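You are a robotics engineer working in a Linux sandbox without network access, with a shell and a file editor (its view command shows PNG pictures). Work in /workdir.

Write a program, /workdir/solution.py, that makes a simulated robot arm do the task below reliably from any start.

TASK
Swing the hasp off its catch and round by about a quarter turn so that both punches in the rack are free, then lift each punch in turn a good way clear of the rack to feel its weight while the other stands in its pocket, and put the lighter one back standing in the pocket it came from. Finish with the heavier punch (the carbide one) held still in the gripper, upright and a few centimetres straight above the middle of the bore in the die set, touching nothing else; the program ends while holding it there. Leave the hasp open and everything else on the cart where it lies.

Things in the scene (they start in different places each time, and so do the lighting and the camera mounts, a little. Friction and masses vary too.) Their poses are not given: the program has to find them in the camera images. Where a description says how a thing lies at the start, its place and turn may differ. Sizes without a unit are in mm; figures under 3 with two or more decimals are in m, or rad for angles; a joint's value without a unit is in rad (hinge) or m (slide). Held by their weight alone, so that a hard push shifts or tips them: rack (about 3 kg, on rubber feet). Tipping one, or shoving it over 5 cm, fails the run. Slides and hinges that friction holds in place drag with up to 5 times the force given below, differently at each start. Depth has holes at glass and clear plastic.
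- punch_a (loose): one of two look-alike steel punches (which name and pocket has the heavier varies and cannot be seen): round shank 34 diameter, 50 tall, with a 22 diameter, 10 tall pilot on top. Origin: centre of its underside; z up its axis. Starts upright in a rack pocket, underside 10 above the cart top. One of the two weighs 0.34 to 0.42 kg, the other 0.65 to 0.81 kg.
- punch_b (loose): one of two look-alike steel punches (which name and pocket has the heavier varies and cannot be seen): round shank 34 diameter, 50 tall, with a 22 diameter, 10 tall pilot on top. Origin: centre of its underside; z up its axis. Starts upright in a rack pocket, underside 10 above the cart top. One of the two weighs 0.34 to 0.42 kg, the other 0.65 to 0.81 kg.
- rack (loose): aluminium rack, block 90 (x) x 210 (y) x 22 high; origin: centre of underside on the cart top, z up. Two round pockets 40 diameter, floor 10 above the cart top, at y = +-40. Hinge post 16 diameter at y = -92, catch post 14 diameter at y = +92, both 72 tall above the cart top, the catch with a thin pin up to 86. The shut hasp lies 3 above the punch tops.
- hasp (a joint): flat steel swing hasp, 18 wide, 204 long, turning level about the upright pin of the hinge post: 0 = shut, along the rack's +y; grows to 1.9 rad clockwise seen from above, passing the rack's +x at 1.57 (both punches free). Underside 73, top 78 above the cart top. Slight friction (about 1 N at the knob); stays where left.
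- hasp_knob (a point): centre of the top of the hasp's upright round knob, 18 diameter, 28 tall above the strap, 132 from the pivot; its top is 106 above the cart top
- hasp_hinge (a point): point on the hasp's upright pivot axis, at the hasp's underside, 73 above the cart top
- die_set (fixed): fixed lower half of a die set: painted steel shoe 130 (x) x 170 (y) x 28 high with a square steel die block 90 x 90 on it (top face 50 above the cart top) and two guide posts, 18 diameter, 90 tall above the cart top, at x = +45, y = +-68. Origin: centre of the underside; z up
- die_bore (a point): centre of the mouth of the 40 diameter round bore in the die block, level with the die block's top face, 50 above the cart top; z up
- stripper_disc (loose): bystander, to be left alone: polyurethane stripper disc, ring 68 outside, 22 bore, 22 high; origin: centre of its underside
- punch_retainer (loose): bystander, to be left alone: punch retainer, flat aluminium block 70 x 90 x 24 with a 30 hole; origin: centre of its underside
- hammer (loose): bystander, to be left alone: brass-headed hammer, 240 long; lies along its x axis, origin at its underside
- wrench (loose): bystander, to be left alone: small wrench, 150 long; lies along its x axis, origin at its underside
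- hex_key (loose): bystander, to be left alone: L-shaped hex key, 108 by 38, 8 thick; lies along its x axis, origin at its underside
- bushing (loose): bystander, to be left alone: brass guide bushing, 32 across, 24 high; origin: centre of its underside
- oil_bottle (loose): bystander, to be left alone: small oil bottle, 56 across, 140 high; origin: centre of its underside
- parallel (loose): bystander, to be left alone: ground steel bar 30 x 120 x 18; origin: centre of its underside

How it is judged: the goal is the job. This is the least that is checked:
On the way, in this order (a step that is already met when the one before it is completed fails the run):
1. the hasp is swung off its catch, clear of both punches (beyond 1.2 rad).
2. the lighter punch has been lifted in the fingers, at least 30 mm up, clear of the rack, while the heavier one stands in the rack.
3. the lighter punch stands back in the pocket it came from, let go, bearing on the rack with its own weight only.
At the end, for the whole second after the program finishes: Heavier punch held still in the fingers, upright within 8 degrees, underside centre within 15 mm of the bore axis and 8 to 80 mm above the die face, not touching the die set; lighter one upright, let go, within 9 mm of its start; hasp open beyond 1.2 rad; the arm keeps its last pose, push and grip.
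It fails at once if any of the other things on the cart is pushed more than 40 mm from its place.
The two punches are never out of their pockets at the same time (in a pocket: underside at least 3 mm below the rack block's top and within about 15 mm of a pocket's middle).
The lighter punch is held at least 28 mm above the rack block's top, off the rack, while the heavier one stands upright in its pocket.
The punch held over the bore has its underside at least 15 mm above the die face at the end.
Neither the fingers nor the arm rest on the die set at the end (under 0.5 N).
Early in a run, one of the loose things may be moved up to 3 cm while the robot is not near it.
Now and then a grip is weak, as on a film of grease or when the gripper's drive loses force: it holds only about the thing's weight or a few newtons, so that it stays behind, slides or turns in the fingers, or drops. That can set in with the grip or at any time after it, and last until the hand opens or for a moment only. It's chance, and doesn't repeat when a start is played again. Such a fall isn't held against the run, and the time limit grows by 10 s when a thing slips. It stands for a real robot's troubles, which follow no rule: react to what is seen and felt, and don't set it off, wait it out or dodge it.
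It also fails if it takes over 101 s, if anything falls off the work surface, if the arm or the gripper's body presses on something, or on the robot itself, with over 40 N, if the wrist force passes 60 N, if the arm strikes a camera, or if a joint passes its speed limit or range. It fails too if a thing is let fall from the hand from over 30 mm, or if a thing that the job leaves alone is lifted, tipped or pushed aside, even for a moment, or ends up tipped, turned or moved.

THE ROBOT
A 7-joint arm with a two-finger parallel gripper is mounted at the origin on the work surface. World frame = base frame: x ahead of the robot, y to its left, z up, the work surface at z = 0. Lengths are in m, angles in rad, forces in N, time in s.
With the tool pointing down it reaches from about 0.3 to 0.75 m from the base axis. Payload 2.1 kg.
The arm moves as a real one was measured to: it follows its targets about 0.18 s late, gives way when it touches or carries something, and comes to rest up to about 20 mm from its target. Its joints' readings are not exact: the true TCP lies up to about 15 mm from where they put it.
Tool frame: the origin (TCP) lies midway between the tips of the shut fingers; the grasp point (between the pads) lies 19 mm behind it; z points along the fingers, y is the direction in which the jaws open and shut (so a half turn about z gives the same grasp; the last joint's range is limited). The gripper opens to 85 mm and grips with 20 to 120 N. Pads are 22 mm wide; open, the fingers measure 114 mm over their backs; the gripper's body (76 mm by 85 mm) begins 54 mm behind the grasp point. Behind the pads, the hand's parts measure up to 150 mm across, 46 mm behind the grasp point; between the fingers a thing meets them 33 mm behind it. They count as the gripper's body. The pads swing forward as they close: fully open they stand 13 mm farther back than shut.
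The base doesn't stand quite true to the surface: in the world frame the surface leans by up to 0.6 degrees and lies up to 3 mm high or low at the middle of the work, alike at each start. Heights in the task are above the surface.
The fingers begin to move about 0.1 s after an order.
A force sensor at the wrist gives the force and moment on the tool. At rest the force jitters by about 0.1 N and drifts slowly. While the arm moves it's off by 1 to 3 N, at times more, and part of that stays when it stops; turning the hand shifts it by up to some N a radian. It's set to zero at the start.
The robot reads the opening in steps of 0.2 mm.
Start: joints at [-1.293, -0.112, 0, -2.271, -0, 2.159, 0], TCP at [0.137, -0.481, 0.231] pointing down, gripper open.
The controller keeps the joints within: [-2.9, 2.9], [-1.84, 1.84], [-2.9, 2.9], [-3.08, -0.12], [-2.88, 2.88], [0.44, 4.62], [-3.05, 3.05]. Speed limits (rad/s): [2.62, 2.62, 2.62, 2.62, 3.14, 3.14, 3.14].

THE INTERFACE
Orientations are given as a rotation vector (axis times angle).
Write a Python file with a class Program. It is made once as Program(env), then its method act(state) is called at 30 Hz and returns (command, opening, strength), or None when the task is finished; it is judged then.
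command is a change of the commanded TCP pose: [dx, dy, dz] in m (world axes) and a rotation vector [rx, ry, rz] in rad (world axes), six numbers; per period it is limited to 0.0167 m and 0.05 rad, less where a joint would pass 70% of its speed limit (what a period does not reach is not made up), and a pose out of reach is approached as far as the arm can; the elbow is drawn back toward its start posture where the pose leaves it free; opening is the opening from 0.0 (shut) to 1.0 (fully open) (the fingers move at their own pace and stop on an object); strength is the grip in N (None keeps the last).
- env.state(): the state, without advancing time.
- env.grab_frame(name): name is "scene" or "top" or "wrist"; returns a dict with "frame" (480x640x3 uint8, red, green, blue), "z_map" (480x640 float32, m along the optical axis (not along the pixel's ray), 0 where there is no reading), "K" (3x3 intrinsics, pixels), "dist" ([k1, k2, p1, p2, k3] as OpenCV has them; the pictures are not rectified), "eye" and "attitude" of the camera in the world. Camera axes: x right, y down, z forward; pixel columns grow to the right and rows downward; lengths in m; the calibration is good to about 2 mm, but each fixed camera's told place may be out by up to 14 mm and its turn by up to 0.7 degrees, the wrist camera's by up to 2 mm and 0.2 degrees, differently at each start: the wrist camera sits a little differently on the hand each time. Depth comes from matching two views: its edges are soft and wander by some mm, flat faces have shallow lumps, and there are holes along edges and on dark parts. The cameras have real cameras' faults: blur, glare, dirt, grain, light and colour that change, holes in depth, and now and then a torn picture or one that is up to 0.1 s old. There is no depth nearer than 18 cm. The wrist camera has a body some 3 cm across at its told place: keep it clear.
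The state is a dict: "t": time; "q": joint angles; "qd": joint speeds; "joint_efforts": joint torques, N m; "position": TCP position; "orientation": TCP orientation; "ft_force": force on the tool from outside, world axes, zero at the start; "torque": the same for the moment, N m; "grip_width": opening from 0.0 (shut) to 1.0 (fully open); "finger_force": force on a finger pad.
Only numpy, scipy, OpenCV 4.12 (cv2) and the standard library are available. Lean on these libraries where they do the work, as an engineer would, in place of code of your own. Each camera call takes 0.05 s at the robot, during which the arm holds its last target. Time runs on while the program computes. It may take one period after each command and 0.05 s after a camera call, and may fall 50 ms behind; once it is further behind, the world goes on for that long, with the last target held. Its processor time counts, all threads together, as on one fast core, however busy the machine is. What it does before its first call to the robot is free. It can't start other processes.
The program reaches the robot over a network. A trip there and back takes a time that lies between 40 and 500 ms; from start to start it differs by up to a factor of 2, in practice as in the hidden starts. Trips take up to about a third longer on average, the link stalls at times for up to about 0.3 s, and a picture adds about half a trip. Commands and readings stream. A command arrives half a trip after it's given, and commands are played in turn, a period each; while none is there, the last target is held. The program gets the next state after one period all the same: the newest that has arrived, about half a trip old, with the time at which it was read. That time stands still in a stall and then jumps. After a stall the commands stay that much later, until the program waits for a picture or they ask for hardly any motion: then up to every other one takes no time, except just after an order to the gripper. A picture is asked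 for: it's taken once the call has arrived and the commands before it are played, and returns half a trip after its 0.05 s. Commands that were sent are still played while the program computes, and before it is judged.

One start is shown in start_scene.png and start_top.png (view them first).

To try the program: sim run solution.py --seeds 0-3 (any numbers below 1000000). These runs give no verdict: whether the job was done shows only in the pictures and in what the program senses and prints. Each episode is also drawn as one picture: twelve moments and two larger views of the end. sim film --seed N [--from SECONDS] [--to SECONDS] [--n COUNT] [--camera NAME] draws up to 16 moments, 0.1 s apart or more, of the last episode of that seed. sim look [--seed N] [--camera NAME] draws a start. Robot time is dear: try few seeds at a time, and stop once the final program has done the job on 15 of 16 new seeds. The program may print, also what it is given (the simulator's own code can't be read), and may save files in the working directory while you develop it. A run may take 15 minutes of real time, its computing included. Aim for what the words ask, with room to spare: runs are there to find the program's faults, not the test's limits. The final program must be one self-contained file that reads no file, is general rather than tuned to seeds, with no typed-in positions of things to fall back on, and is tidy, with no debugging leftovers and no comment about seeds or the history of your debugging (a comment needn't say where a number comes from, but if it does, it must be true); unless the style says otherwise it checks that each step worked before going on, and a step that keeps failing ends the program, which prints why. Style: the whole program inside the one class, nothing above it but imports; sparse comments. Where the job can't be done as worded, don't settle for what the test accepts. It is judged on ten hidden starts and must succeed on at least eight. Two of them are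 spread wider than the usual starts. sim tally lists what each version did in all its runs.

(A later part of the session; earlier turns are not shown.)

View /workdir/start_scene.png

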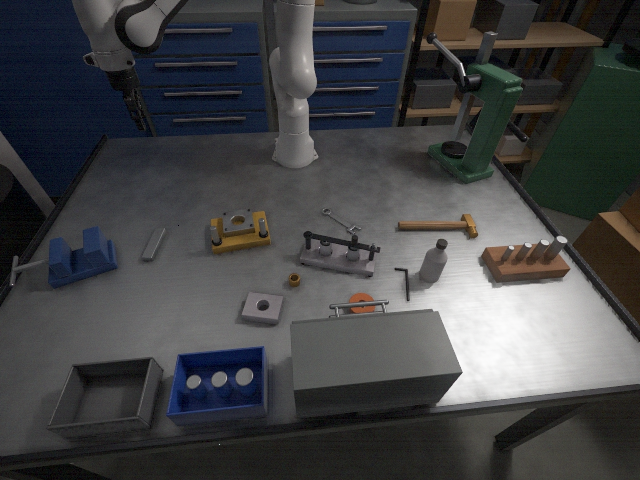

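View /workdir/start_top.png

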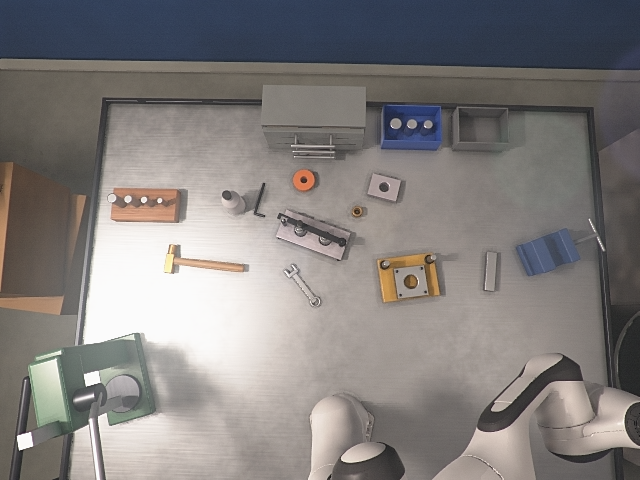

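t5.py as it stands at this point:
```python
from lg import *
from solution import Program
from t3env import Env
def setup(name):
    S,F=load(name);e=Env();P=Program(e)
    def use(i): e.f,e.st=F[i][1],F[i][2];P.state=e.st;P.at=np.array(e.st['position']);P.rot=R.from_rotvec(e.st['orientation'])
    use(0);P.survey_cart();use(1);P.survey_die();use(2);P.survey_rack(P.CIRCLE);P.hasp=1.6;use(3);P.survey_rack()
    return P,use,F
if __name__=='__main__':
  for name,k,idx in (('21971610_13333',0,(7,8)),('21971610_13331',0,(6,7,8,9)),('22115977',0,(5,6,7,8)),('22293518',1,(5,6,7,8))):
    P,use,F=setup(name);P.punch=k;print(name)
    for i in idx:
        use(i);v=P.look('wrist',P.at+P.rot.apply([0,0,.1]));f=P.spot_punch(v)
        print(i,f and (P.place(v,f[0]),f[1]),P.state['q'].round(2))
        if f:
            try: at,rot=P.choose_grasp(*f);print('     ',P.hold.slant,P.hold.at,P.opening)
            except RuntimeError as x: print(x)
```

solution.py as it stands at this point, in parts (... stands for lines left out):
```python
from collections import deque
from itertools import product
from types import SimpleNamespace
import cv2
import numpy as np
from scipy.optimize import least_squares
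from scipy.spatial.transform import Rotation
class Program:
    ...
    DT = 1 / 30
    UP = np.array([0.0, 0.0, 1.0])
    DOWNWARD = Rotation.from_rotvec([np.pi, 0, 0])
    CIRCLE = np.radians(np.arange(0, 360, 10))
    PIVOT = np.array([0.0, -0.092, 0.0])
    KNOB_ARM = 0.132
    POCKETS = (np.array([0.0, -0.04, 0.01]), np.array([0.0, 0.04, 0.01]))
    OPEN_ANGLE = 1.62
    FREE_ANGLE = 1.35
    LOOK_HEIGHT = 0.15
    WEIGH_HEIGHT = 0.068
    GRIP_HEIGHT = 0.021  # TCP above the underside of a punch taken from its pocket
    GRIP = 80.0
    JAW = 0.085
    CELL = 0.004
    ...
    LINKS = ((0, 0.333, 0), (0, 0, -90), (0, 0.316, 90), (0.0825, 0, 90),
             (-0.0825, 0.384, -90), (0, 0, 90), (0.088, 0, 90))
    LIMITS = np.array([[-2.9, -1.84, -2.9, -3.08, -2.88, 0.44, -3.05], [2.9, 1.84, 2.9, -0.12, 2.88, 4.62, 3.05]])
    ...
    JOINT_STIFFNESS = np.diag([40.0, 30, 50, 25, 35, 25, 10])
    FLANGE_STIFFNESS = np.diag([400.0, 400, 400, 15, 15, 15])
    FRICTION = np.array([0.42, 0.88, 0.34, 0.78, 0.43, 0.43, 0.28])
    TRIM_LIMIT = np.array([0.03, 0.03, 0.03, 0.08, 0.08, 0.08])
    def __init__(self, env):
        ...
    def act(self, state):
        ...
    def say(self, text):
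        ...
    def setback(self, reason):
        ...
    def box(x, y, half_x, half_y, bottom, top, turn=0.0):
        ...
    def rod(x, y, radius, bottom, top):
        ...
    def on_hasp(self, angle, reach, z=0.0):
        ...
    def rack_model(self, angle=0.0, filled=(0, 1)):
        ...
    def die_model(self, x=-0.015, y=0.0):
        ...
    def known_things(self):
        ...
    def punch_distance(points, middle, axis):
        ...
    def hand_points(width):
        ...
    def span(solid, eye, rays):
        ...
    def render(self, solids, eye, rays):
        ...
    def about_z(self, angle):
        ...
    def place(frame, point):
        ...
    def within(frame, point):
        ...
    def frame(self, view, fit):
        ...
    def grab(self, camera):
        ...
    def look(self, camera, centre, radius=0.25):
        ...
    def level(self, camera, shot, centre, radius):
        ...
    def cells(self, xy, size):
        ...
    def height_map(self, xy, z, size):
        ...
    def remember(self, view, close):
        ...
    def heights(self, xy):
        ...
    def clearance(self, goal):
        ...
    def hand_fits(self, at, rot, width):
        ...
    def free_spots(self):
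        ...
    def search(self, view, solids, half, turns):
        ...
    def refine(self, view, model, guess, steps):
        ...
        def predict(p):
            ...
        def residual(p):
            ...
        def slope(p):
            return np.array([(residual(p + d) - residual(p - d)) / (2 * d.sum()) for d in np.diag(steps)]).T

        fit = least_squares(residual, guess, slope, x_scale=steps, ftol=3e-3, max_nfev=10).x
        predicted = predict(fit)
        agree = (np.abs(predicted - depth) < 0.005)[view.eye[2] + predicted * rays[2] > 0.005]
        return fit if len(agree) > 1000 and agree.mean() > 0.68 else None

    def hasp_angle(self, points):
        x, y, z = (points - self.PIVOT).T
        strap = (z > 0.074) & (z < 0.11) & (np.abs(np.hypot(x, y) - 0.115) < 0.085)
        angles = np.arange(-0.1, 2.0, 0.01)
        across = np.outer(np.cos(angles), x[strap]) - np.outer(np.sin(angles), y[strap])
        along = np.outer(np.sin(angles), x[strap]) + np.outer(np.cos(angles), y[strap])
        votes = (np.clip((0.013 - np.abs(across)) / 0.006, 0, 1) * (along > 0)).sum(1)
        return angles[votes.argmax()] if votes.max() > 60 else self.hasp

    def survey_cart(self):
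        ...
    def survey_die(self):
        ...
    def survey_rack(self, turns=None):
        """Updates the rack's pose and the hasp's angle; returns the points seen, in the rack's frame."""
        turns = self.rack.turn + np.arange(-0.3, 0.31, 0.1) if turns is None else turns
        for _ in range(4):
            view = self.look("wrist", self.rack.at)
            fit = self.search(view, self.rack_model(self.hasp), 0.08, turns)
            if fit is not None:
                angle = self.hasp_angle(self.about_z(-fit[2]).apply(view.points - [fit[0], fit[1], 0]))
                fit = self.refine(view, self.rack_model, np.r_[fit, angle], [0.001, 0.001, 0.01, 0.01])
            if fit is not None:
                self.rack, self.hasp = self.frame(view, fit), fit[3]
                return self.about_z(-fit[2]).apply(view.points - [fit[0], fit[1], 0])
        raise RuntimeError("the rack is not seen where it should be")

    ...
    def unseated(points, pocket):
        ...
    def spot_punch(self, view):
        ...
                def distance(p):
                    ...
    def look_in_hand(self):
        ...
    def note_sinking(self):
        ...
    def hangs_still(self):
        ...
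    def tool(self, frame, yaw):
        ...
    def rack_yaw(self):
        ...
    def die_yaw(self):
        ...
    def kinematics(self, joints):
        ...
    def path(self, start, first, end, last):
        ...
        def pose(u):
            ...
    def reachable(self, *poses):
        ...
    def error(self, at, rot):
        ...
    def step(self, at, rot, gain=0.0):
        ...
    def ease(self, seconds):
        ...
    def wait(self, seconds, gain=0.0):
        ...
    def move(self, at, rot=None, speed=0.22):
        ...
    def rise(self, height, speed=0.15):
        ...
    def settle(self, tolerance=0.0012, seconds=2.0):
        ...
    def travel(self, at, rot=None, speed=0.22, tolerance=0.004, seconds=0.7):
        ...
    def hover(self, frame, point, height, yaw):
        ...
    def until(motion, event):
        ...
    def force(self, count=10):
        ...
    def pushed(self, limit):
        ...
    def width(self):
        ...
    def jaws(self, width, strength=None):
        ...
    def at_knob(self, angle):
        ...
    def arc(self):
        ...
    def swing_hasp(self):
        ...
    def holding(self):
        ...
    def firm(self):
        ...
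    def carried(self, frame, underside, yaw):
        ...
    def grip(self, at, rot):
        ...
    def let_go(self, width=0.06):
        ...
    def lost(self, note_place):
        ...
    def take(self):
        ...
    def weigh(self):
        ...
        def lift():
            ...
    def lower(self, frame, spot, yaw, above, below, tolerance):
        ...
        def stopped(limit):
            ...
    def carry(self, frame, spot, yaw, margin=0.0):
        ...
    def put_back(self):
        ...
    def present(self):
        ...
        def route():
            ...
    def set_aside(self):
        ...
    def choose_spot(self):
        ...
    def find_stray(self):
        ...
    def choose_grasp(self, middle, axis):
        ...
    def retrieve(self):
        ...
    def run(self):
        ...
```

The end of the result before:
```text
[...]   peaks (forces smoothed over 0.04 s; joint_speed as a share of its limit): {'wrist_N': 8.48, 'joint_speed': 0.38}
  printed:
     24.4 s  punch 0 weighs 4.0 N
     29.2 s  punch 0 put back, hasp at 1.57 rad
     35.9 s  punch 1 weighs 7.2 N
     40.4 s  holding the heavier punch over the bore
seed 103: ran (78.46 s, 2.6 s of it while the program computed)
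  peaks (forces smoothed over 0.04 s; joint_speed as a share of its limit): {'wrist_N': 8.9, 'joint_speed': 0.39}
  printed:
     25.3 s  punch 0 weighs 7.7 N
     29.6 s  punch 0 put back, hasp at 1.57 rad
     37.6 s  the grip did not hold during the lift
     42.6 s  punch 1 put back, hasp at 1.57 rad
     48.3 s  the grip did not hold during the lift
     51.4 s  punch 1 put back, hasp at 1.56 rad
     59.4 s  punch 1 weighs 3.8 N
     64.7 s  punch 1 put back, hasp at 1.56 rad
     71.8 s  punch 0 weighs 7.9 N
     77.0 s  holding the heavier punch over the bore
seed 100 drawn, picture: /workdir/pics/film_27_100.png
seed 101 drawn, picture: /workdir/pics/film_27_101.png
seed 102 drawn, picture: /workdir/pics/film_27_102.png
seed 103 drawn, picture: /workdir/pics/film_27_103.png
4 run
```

```bash
cd /workdir; cat > ends.py <<'E'
import cv2,sys,numpy as np
I=[cv2.imread(p)[675:] for p in sys.argv[1:]]
I=[np.hstack([i[60:400,130:500],i[60:400,640:1200]]) for i in I]
I=[(255*(i/255.)**.8).astype(np.uint8) for i in I]
cv2.imwrite('m.png',np.vstack([np.hstack(I[k:k+2]) for k in range(0,len(I),2)]))
E
python3 ends.py pics/film_27_10[0-3].png; sim film --seed 103 --from 46.5 --to 51 --n 16 --camera wrist
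```

View /workdir/m.png

```text
picture: /workdir/pics/part_1_103.png
```

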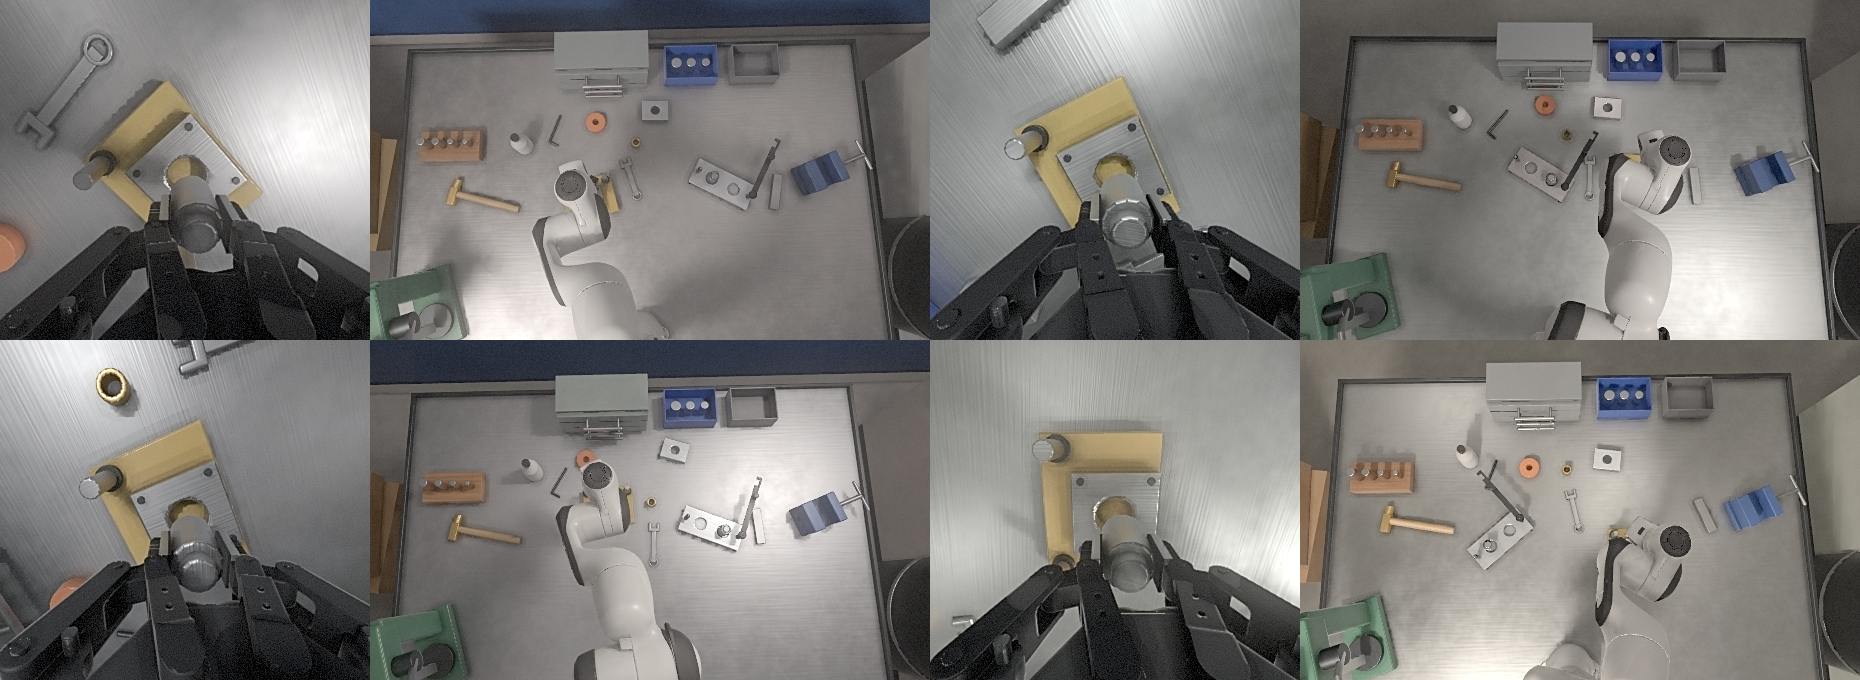

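View /workdir/pics/part_1_103.png

```bash
cd /workdir; sim run solution.py --seeds 104-107; sim run solution.py --seeds 108-111
```

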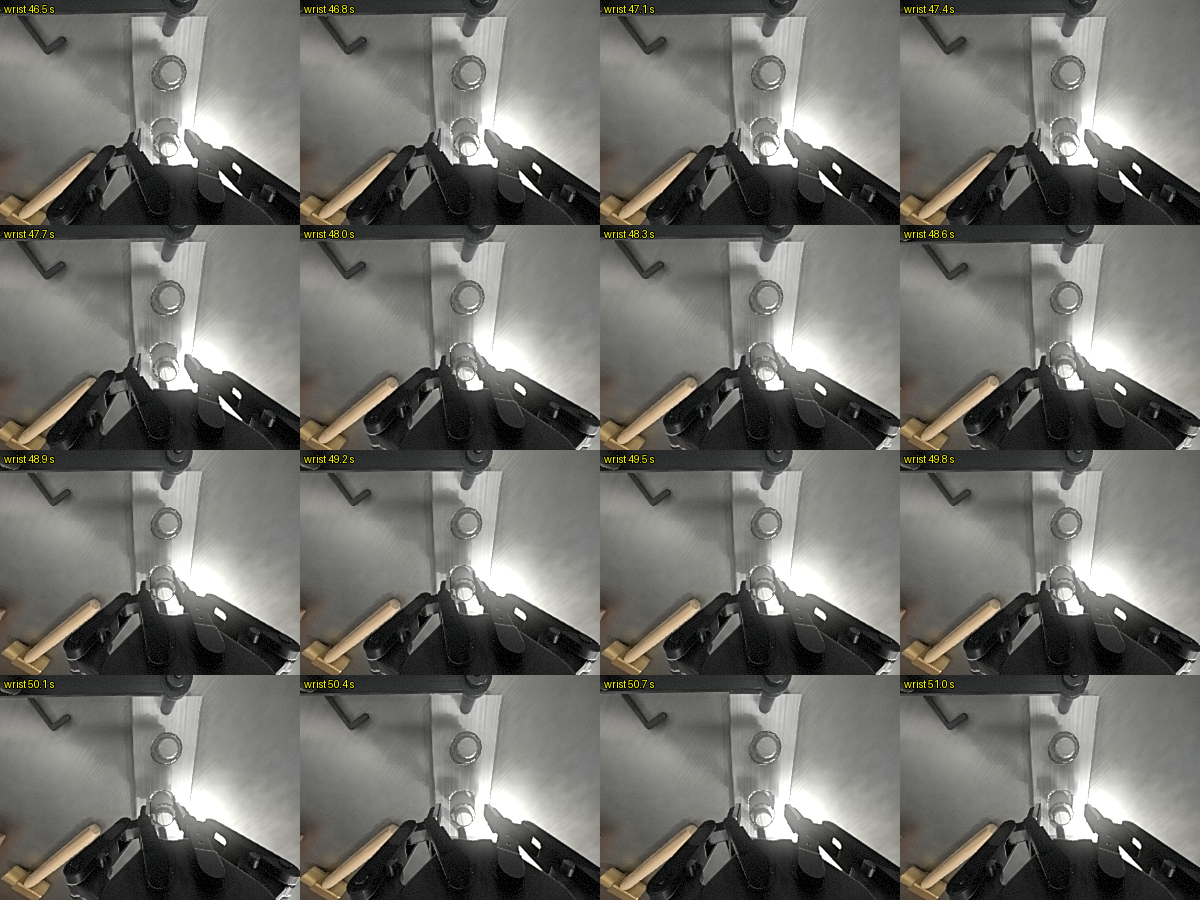

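```text
seed 104: ran (53.37 s, 1.94 s of it while the program computed)
  peaks (forces smoothed over 0.04 s; joint_speed as a share of its limit): {'wrist_N': 8.69, 'joint_speed': 0.37}
  printed:
     22.1 s  punch 0 weighs 7.6 N
     27.2 s  punch 0 put back, hasp at 1.58 rad
     34.4 s  punch 1 weighs 3.8 N
     40.0 s  punch 1 put back, hasp at 1.59 rad
     47.7 s  punch 0 weighs 7.7 N
     52.0 s  holding the heavier punch over the bore
seed 105: ran (51.32 s, 1.84 s of it while the program computed)
  peaks (forces smoothed over 0.04 s; joint_speed as a share of its limit): {'wrist_N': 8.35, 'joint_speed': 0.39}
  printed:
     23.6 s  the grip did not hold during the lift
     24.3 s  the punch slipped out of the fingers
     33.8 s  punch 0 weighs 3.7 N
     38.6 s  punch 0 put back, hasp at 1.59 rad
     45.2 s  punch 1 weighs 7.4 N
     49.9 s  holding the heavier punch over the bore
seed 106: ran (47.15 s, 1.66 s of it while the program computed)
  peaks (forces smoothed over 0.04 s; joint_speed as a share of its limit): {'wrist_N': 8.3, 'joint_speed': 0.38}
  printed:
     26.4 s  punch 0 weighs 3.9 N
     31.7 s  punch 0 put back, hasp at 1.58 rad
     39.7 s  punch 1 weighs 7.4 N
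     45.7 s  holding the heavier punch over the bore
seed 107: ran (54.9 s, 1.85 s of it while the program computed)
  peaks (forces smoothed over 0.04 s; joint_speed as a share of its limit): {'wrist_N': 7.74, 'joint_speed': 0.39}
  printed:
     23.2 s  punch 0 weighs 6.7 N
     29.1 s  punch 0 put back, hasp at 1.56 rad
     36.8 s  punch 1 weighs 4.1 N
     41.6 s  punch 1 put back, hasp at 1.57 rad
     48.1 s  punch 0 weighs 6.5 N
     53.5 s  holding the heavier punch over the bore
seed 104 drawn, picture: /workdir/pics/film_31_104.png
seed 105 drawn, picture: /workdir/pics/film_31_105.png
seed 106 drawn, picture: /workdir/pics/film_31_106.png
seed 107 drawn, picture: /workdir/pics/film_31_107.png
4 run
seed 108: ran (54.06 s, 1.9 s of it while the program computed)
  peaks (forces smoothed over 0.04 s; joint_speed as a share of its limit): {'wrist_N': 9.04, 'joint_speed': 0.38}
  printed:
     23.4 s  punch 0 weighs 7.6 N
     28.3 s  punch 0 put back, hasp at 1.56 rad
     35.3 s  punch 1 weighs 3.7 N
     40.3 s  punch 1 put back, hasp at 1.57 rad
     47.1 s  punch 0 weighs 7.8 N
     52.7 s  holding the heavier punch over the bore
seed 109: ran (64.3 s, 1.93 s of it while the program computed)
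  peaks (forces smoothed over 0.04 s; joint_speed as a share of its limit): {'wrist_N': 8.04, 'joint_speed': 0.33}
  printed:
     24.4 s  punch 0 weighs 7.1 N
     29.8 s  punch 0 put back, hasp at 1.56 rad
     38.7 s  punch 1 weighs 3.8 N
     44.0 s  punch 1 put back, hasp at 1.55 rad
     48.8 s  the grip did not hold during the lift
     51.8 s  punch 0 put back, hasp at 1.58 rad
     58.6 s  punch 0 weighs 7.1 N
     62.9 s  holding the heavier punch over the bore
seed 110: ran (59.21 s, 1.82 s of it while the program computed)
  peaks (forces smoothed over 0.04 s; joint_speed as a share of its limit): {'wrist_N': 10.18, 'joint_speed': 0.38}
  printed:
     25.7 s  punch 0 weighs 7.5 N
     31.5 s  punch 0 put back, hasp at 1.55 rad
     40.0 s  punch 1 weighs 3.6 N
     45.2 s  punch 1 put back, hasp at 1.56 rad
     52.0 s  punch 0 weighs 7.5 N
     57.8 s  holding the heavier punch over the bore
seed 111: ran (44.63 s, 1.72 s of it while the program computed)
  peaks (forces smoothed over 0.04 s; joint_speed as a share of its limit): {'wrist_N': 8.58, 'joint_speed': 0.4}
  printed:
     25.9 s  punch 0 weighs 3.4 N
     31.0 s  punch 0 put back, hasp at 1.61 rad
     39.2 s  punch 1 weighs 7.7 N
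     43.2 s  holding the heavier punch over the bore
seed 108 drawn, picture: /workdir/pics/film_35_108.png
seed 109 drawn, picture: /workdir/pics/film_35_109.png
seed 110 drawn, picture: /workdir/pics/film_35_110.png
seed 111 drawn, picture: /workdir/pics/film_35_111.png
4 run
```

```bash
cd /workdir; sim run solution.py --seeds 112-115; python3 ends.py $(for s in $(seq 104 115); do ls -t pics/film_*_$s.png | head -1; done); sim tally | tail -8
```

View /workdir/m.png

```bash
cd /workdir; for s in $(seq 100 115); do sim film --seed $s --n 2 --camera top; done | tail -2; python3 -c "
import cv2,glob
print(cv2.imread(sorted(glob.glob('pics/part_*_115.png'))[-1]).shape)"
```

```text
seed 112: ran (57.29 s, 1.88 s of it while the program computed)
  peaks (forces smoothed over 0.04 s; joint_speed as a share of its limit): {'wrist_N': 8.97, 'joint_speed': 0.39}
  printed:
     25.4 s  punch 0 weighs 8.0 N
     29.7 s  punch 0 put back, hasp at 1.57 rad
     38.8 s  punch 1 weighs 4.0 N
     44.1 s  punch 1 put back, hasp at 1.57 rad
     51.2 s  punch 0 weighs 8.1 N
     55.9 s  holding the heavier punch over the bore
seed 113: ran (52.39 s, 1.93 s of it while the program computed)
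  peaks (forces smoothed over 0.04 s; joint_speed as a share of its limit): {'wrist_N': 7.86, 'joint_speed': 0.42}
  printed:
     25.0 s  punch 0 weighs 3.9 N
     29.6 s  punch 0 put back, hasp at 1.51 rad
     31.5 s  the hasp stands at only -0.02 rad
     45.6 s  punch 1 weighs 6.8 N
     51.0 s  holding the heavier punch over the bore
seed 114: ran (40.66 s, 1.49 s of it while the program computed)
  peaks (forces smoothed over 0.04 s; joint_speed as a share of its limit): {'wrist_N': 8.97, 'joint_speed': 0.35}
  printed:
     22.9 s  punch 0 weighs 3.4 N
     27.5 s  punch 0 put back, hasp at 1.56 rad
     34.4 s  punch 1 weighs 8.0 N
     39.3 s  holding the heavier punch over the bore
seed 115: ran (42.73 s, 1.64 s of it while the program computed)
  peaks (forces smoothed over 0.04 s; joint_speed as a share of its limit): {'wrist_N': 8.82, 'joint_speed': 0.38}
  printed:
     24.3 s  punch 0 weighs 3.8 N
     29.2 s  punch 0 put back, hasp at 1.58 rad
     37.0 s  punch 1 weighs 7.9 N
     41.3 s  holding the heavier punch over the bore
seed 112 drawn, picture: /workdir/pics/film_39_112.png
seed 113 drawn, picture: /workdir/pics/film_39_113.png
seed 114 drawn, picture: /workdir/pics/film_39_114.png
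seed 115 drawn, picture: /workdir/pics/film_39_115.png
4 run
version 6, fb.py: 1 runs, on seeds 9; peak wrist force 8 N, highest fall 32 mm, largest shift of a thing to be left alone 0 mm
version 7, fc.py: 1 runs, on seeds 10; peak wrist force 12 N, highest fall 47 mm, largest shift of a thing to be left alone 0 mm
version 8, fl.py: 1 runs, on seeds 4; peak wrist force 8 N, highest fall 0 mm, largest shift of a thing to be left alone 0 mm
version 9, fl.py: 1 runs, on seeds 4; peak wrist force 8 N, highest fall 0 mm, largest shift of a thing to be left alone 0 mm
version 10, fa.py: 3 runs, on seeds 11-13; peak wrist force 10 N, highest fall 105 mm, largest shift of a thing to be left alone 201 mm
version 11, dev.py: 1 runs, on seeds 10; peak wrist force 8 N, highest fall 0 mm, largest shift of a thing to be left alone 0 mm
version 12, ff.py: 1 runs, on seeds 8; peak wrist force 8 N, highest fall 0 mm, largest shift of a thing to be left alone 0 mm
version 13, solution.py as it stands: 16 runs, on seeds 100-115; peak wrist force 10 N, highest fall 0 mm, largest shift of a thing to be left alone 0 mm
```

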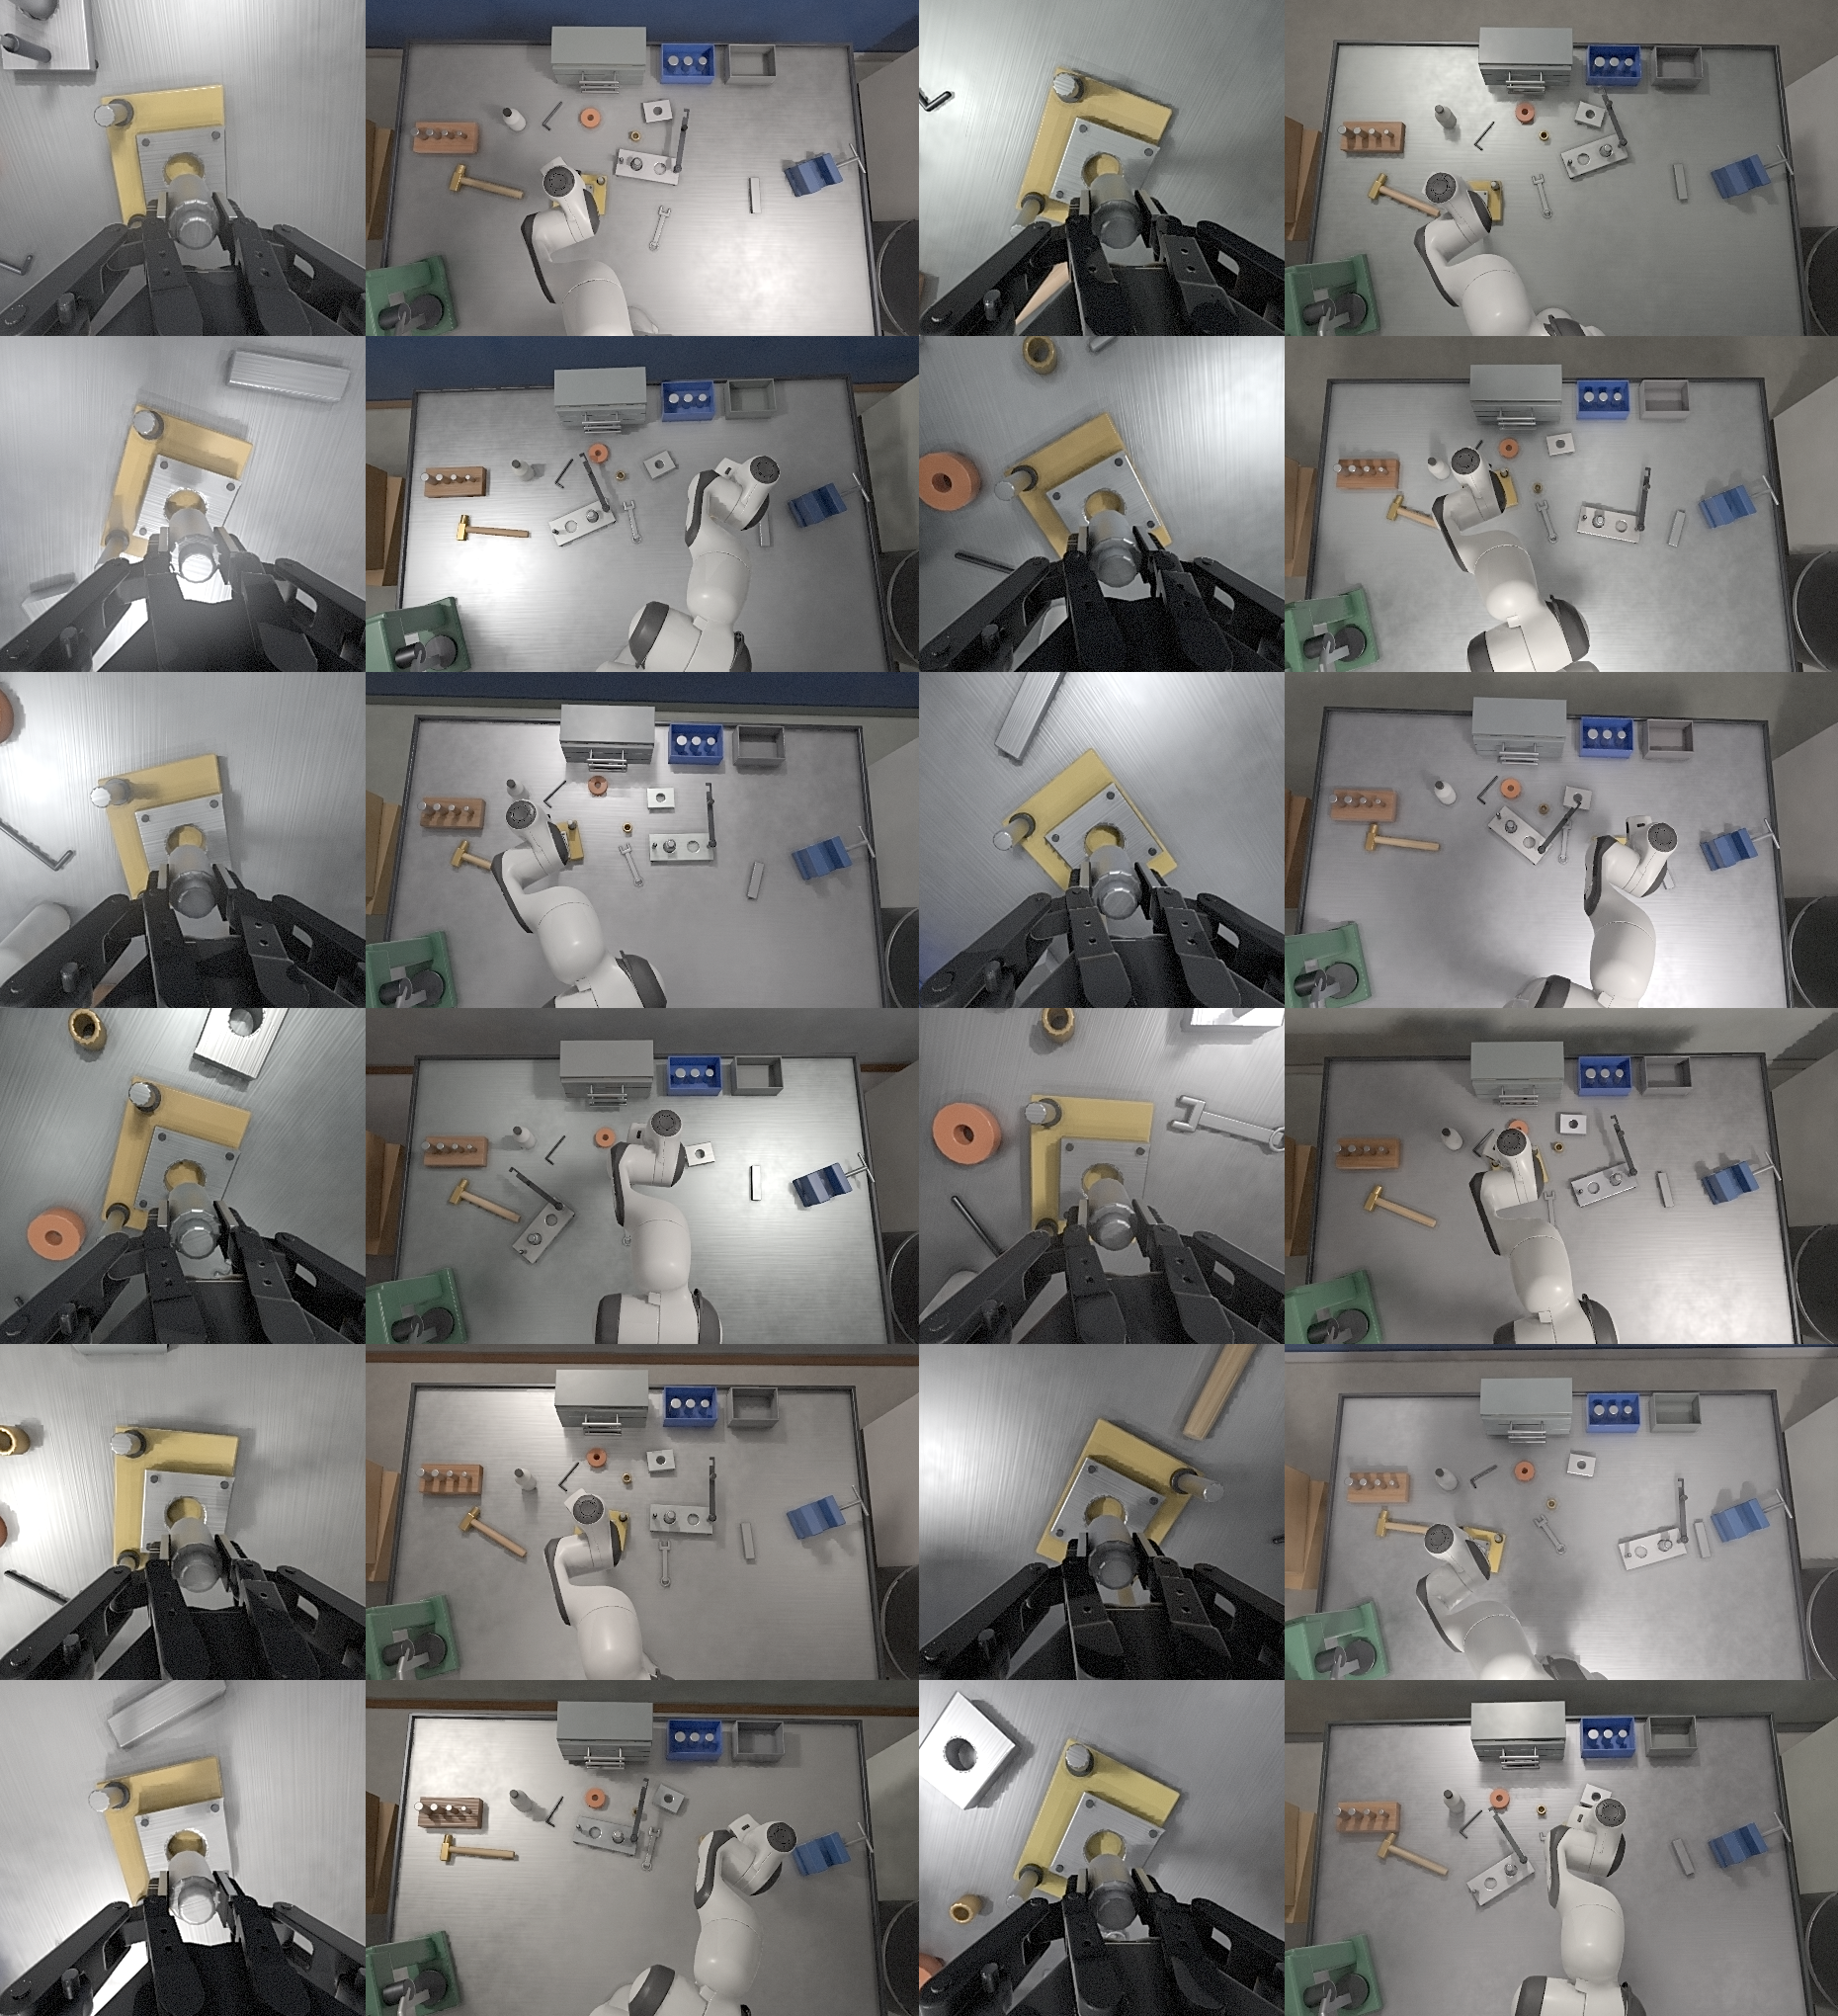

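```text
picture: /workdir/pics/part_16_114.png
picture: /workdir/pics/part_17_115.png
(450, 1200, 3)
```

```bash
cd /workdir; sim tally; sim film --seed 11 --from 37.6 --to 39.1 --n 4 --camera top; sim film --seed 12 --from 54.4 --to 57 --n 4 --camera top; sim film --seed 13 --from 59.4 --to 62 --n 4 --camera top;sim film --seed 13 --from 62 --to 93 --n 4 --camera top
python3 -c "
import cv2,glob,os,numpy as np
P=sorted(glob.glob('pics/part_*'),key=os.path.getmtime)[-4:];I=[cv2.imread(p) for p in P];print([i.shape for i in I])
cv2.imwrite('m.png',np.vstack([np.hstack(I[:2]),np.hstack(I[2:])]))"
cat > t8.py <<'E'
from t5 import *
for name in ('23030815','22980158','21825829','21825828','21825952','22788796_21670'):
    P,use,F=setup(name);out=[]
    for i in (2,3,4):
        use(i);P.hasp=1.6*(i>2);pts=P.survey_rack();x,y,z=(pts-P.PIVOT).T;r=np.hypot(x,y);m=(z>.074)&(z<.11)&(r>.03)
        out.append((round(P.hasp,2),int((m&(r<.17)).sum()),int((m&(r>.17)&(r<.2)).sum())))
    print(name,out)
E
python3 t8.py
```

View /workdir/m.png

```text
versions 1-1: 2 runs
version 2, dev.py: 2 runs, on seeds 1-2; peak wrist force 8 N, highest fall 0 mm, largest shift of a thing to be left alone 0 mm
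version 3, dev.py: 4 runs, on seeds 3-6; peak wrist force 37 N, highest fall 3 mm, largest shift of a thing to be left alone 0 mm
version 4, dev.py: 4 runs, on seeds 3-6; peak wrist force 10 N, highest fall 0 mm, largest shift of a thing to be left alone 0 mm
version 5, fa.py: 2 runs, on seeds 7-8; peak wrist force 12 N, highest fall 94 mm, largest shift of a thing to be left alone 57 mm
version 6, fb.py: 1 runs, on seeds 9; peak wrist force 8 N, highest fall 32 mm, largest shift of a thing to be left alone 0 mm
version 7, fc.py: 1 runs, on seeds 10; peak wrist force 12 N, highest fall 47 mm, largest shift of a thing to be left alone 0 mm
version 8, fl.py: 1 runs, on seeds 4; peak wrist force 8 N, highest fall 0 mm, largest shift of a thing to be left alone 0 mm
version 9, fl.py: 1 runs, on seeds 4; peak wrist force 8 N, highest fall 0 mm, largest shift of a thing to be left alone 0 mm
version 10, fa.py: 3 runs, on seeds 11-13; peak wrist force 10 N, highest fall 105 mm, largest shift of a thing to be left alone 201 mm
version 11, dev.py: 1 runs, on seeds 10; peak wrist force 8 N, highest fall 0 mm, largest shift of a thing to be left alone 0 mm
version 12, ff.py: 1 runs, on seeds 8; peak wrist force 8 N, highest fall 0 mm, largest shift of a thing to be left alone 0 mm
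version 13, solution.py as it stands: 16 runs, on seeds 100-115; peak wrist force 10 N, highest fall 0 mm, largest shift of a thing to be left alone 0 mm
picture: /workdir/pics/part_18_11.png
picture: /workdir/pics/part_19_12.png
picture: /workdir/pics/part_20_13.png
picture: /workdir/pics/part_21_13.png
[(900, 1200, 3), (900, 1200, 3), (900, 1200, 3), (900, 1200, 3)]
23030815 [(np.float64(0.04), 1563, 276), (np.float64(1.55), 1118, 210), (np.float64(1.6), 0, 28)]
Traceback (most recent call last):
  File "/workdir/t8.py", line 5, in <module>
    use(i);P.hasp=1.6*(i>2);pts=P.survey_rack();x,y,z=(pts-P.PIVOT).T;r=np.hypot(x,y);m=(z>.074)&(z<.11)&(r>.03)
                                ~~~~~~~~~~~~~^^
  File "/workdir/solution.py", line 363, in survey_rack
    raise RuntimeError("the rack is not seen where it should be")
RuntimeError: the rack is not seen where it should be
```

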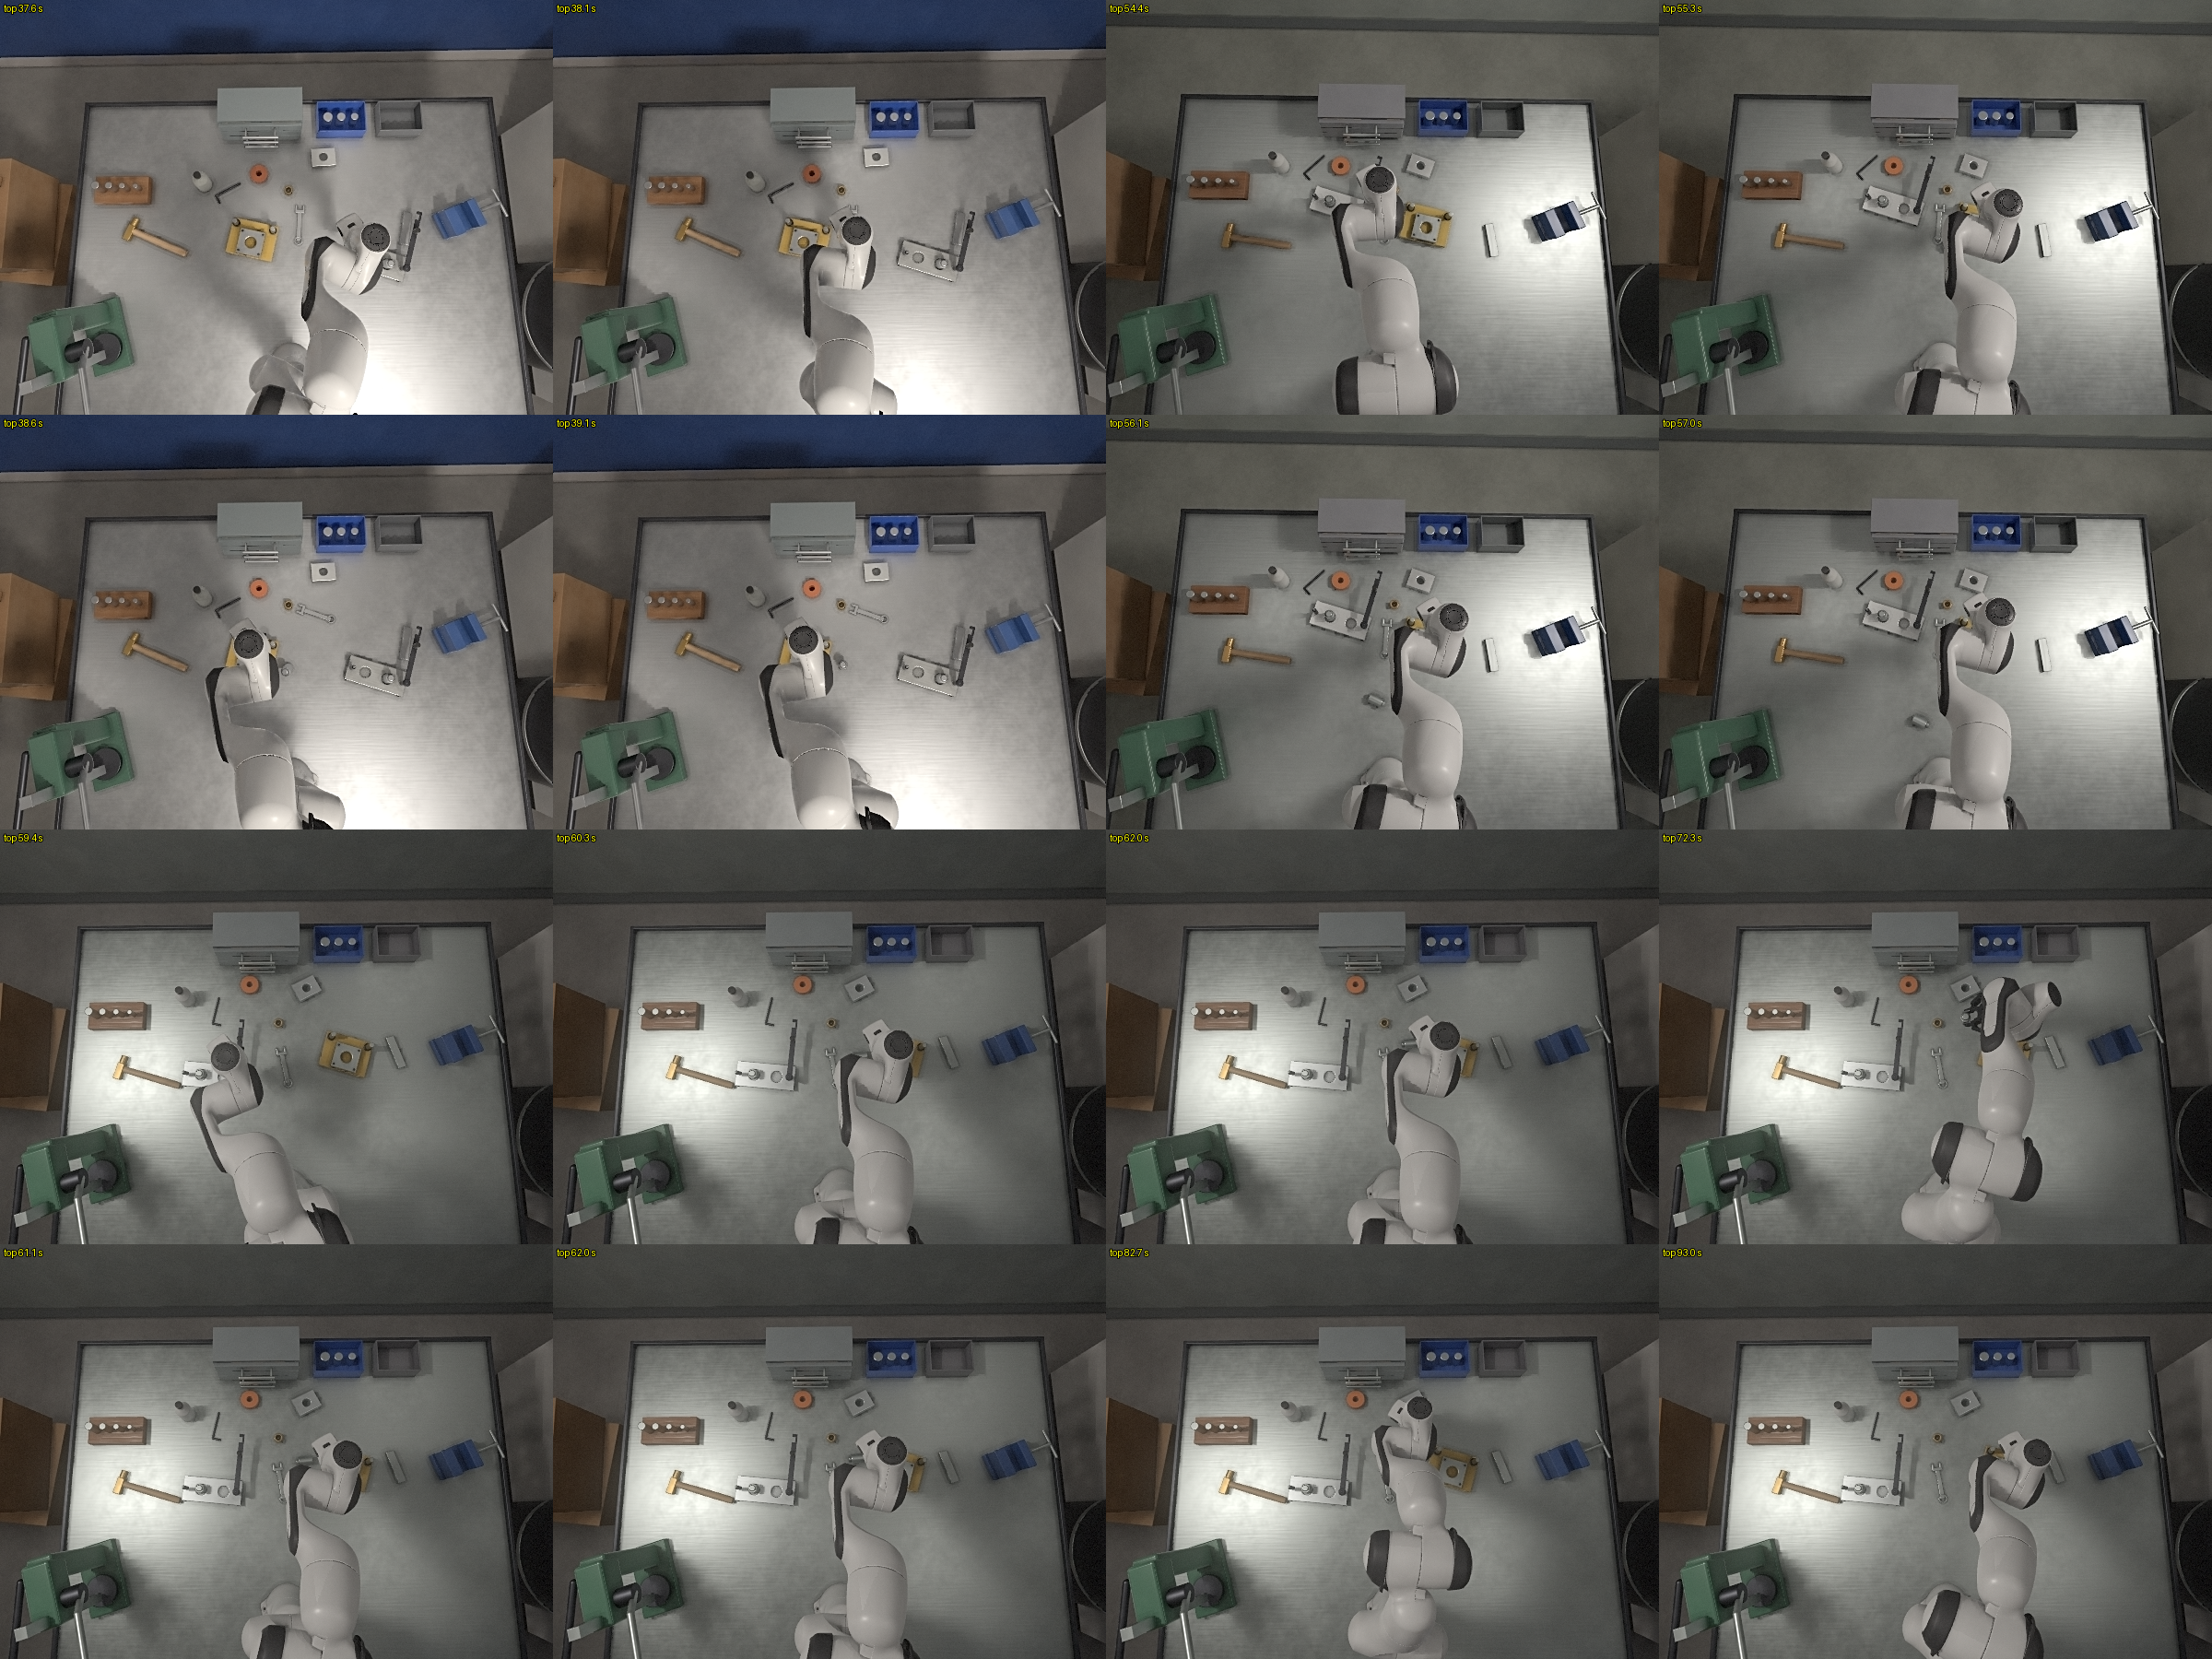

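```bash
cd /workdir; python3 - <<'E'
s=open('solution.py').read()
def rep(a,b,n=1):
    global s
    assert s.count(a)==n,(a,s.count(a))
    s=s.replace(a,b)
rep("""    def hasp_angle(self, points):
""","""    def hasp_angle(self, points):
        \"\"\"Angle of the strap between its hinge and the catch pin, or None if the fingers hide it.\"\"\"
""")
rep("(np.abs(np.hypot(x, y) - 0.115) < 0.085)","(np.abs(np.hypot(x, y) - 0.1) < 0.068)")
rep("if votes.max() > 60 else self.hasp","if votes.max() > 150 else None")
rep("""                fit = self.refine(view, self.rack_model, np.r_[fit, angle], [0.001, 0.001, 0.01, 0.01])
            if fit is not None:
                self.rack, self.hasp = self.frame(view, fit), fit[3]
""","""                guess = np.r_[fit, self.hasp if angle is None else angle]
                fit = self.refine(view, self.rack_model, guess, [0.001, 0.001, 0.01, 0.01])
            if fit is not None:
                self.rack, self.hasp = self.frame(view, fit), self.hasp if angle is None else fit[3]
""")
open('solution.py','w').write(s)
E
cat > t8.py <<'E'
from t5 import *
for name in ('23030815','22980158','21825829','21825828','21825952','22788796_21670','20993216'):
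    S,F=load(name);e=Env();P=Program(e);out=[]
    def use(i): e.f,e.st=F[i][1],F[i][2];P.state=e.st
    use(0);P.survey_cart()
    for i in [i for i in range(2,len(F)) if F[i][2]['finger_force']<1 and F[i][2]['t']<36]:
        use(i);P.hasp=1.6*(F[i][2]['t']>14);pts=P.survey_rack(P.CIRCLE);x,y,z=(pts-P.PIVOT).T;r=np.hypot(x,y);m=(z>.074)&(z<.11)&(r>.032)
        out.append((float(round(P.hasp,2)),int((m&(r<.168)).sum())))
    print(name,out)
E
python3 t8.py; awk 'length>120' solution.py; sim run solution.py --seeds 113
```

```text
23030815 [(0.04, 1515), (1.55, 1104), (1.6, 0)]
22980158 [(0.04, 1914), (1.54, 2410), (1.56, 2354)]
21825829 [(0.04, 1535), (1.56, 2248), (1.57, 2767)]
21825828 [(0.03, 1602), (1.59, 2127), (1.58, 2295)]
21825952 [(0.01, 1562), (1.61, 2330), (1.61, 2451)]
22788796_21670 [(0.03, 1605), (1.55, 2028), (1.55, 2492)]
20993216 [(0.04, 1545), (0.04, 2691), (1.64, 2194)]
seed 113: ran (43.76 s, 1.65 s of it while the program computed)
  peaks (forces smoothed over 0.04 s; joint_speed as a share of its limit): {'wrist_N': 7.85, 'joint_speed': 0.42}
  printed:
     24.8 s  punch 0 weighs 3.9 N
     29.5 s  punch 0 put back, hasp at 1.52 rad
     36.9 s  punch 1 weighs 6.9 N
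     42.4 s  holding the heavier punch over the bore
seed 113 drawn, picture: /workdir/pics/film_40_113.png
1 run
```

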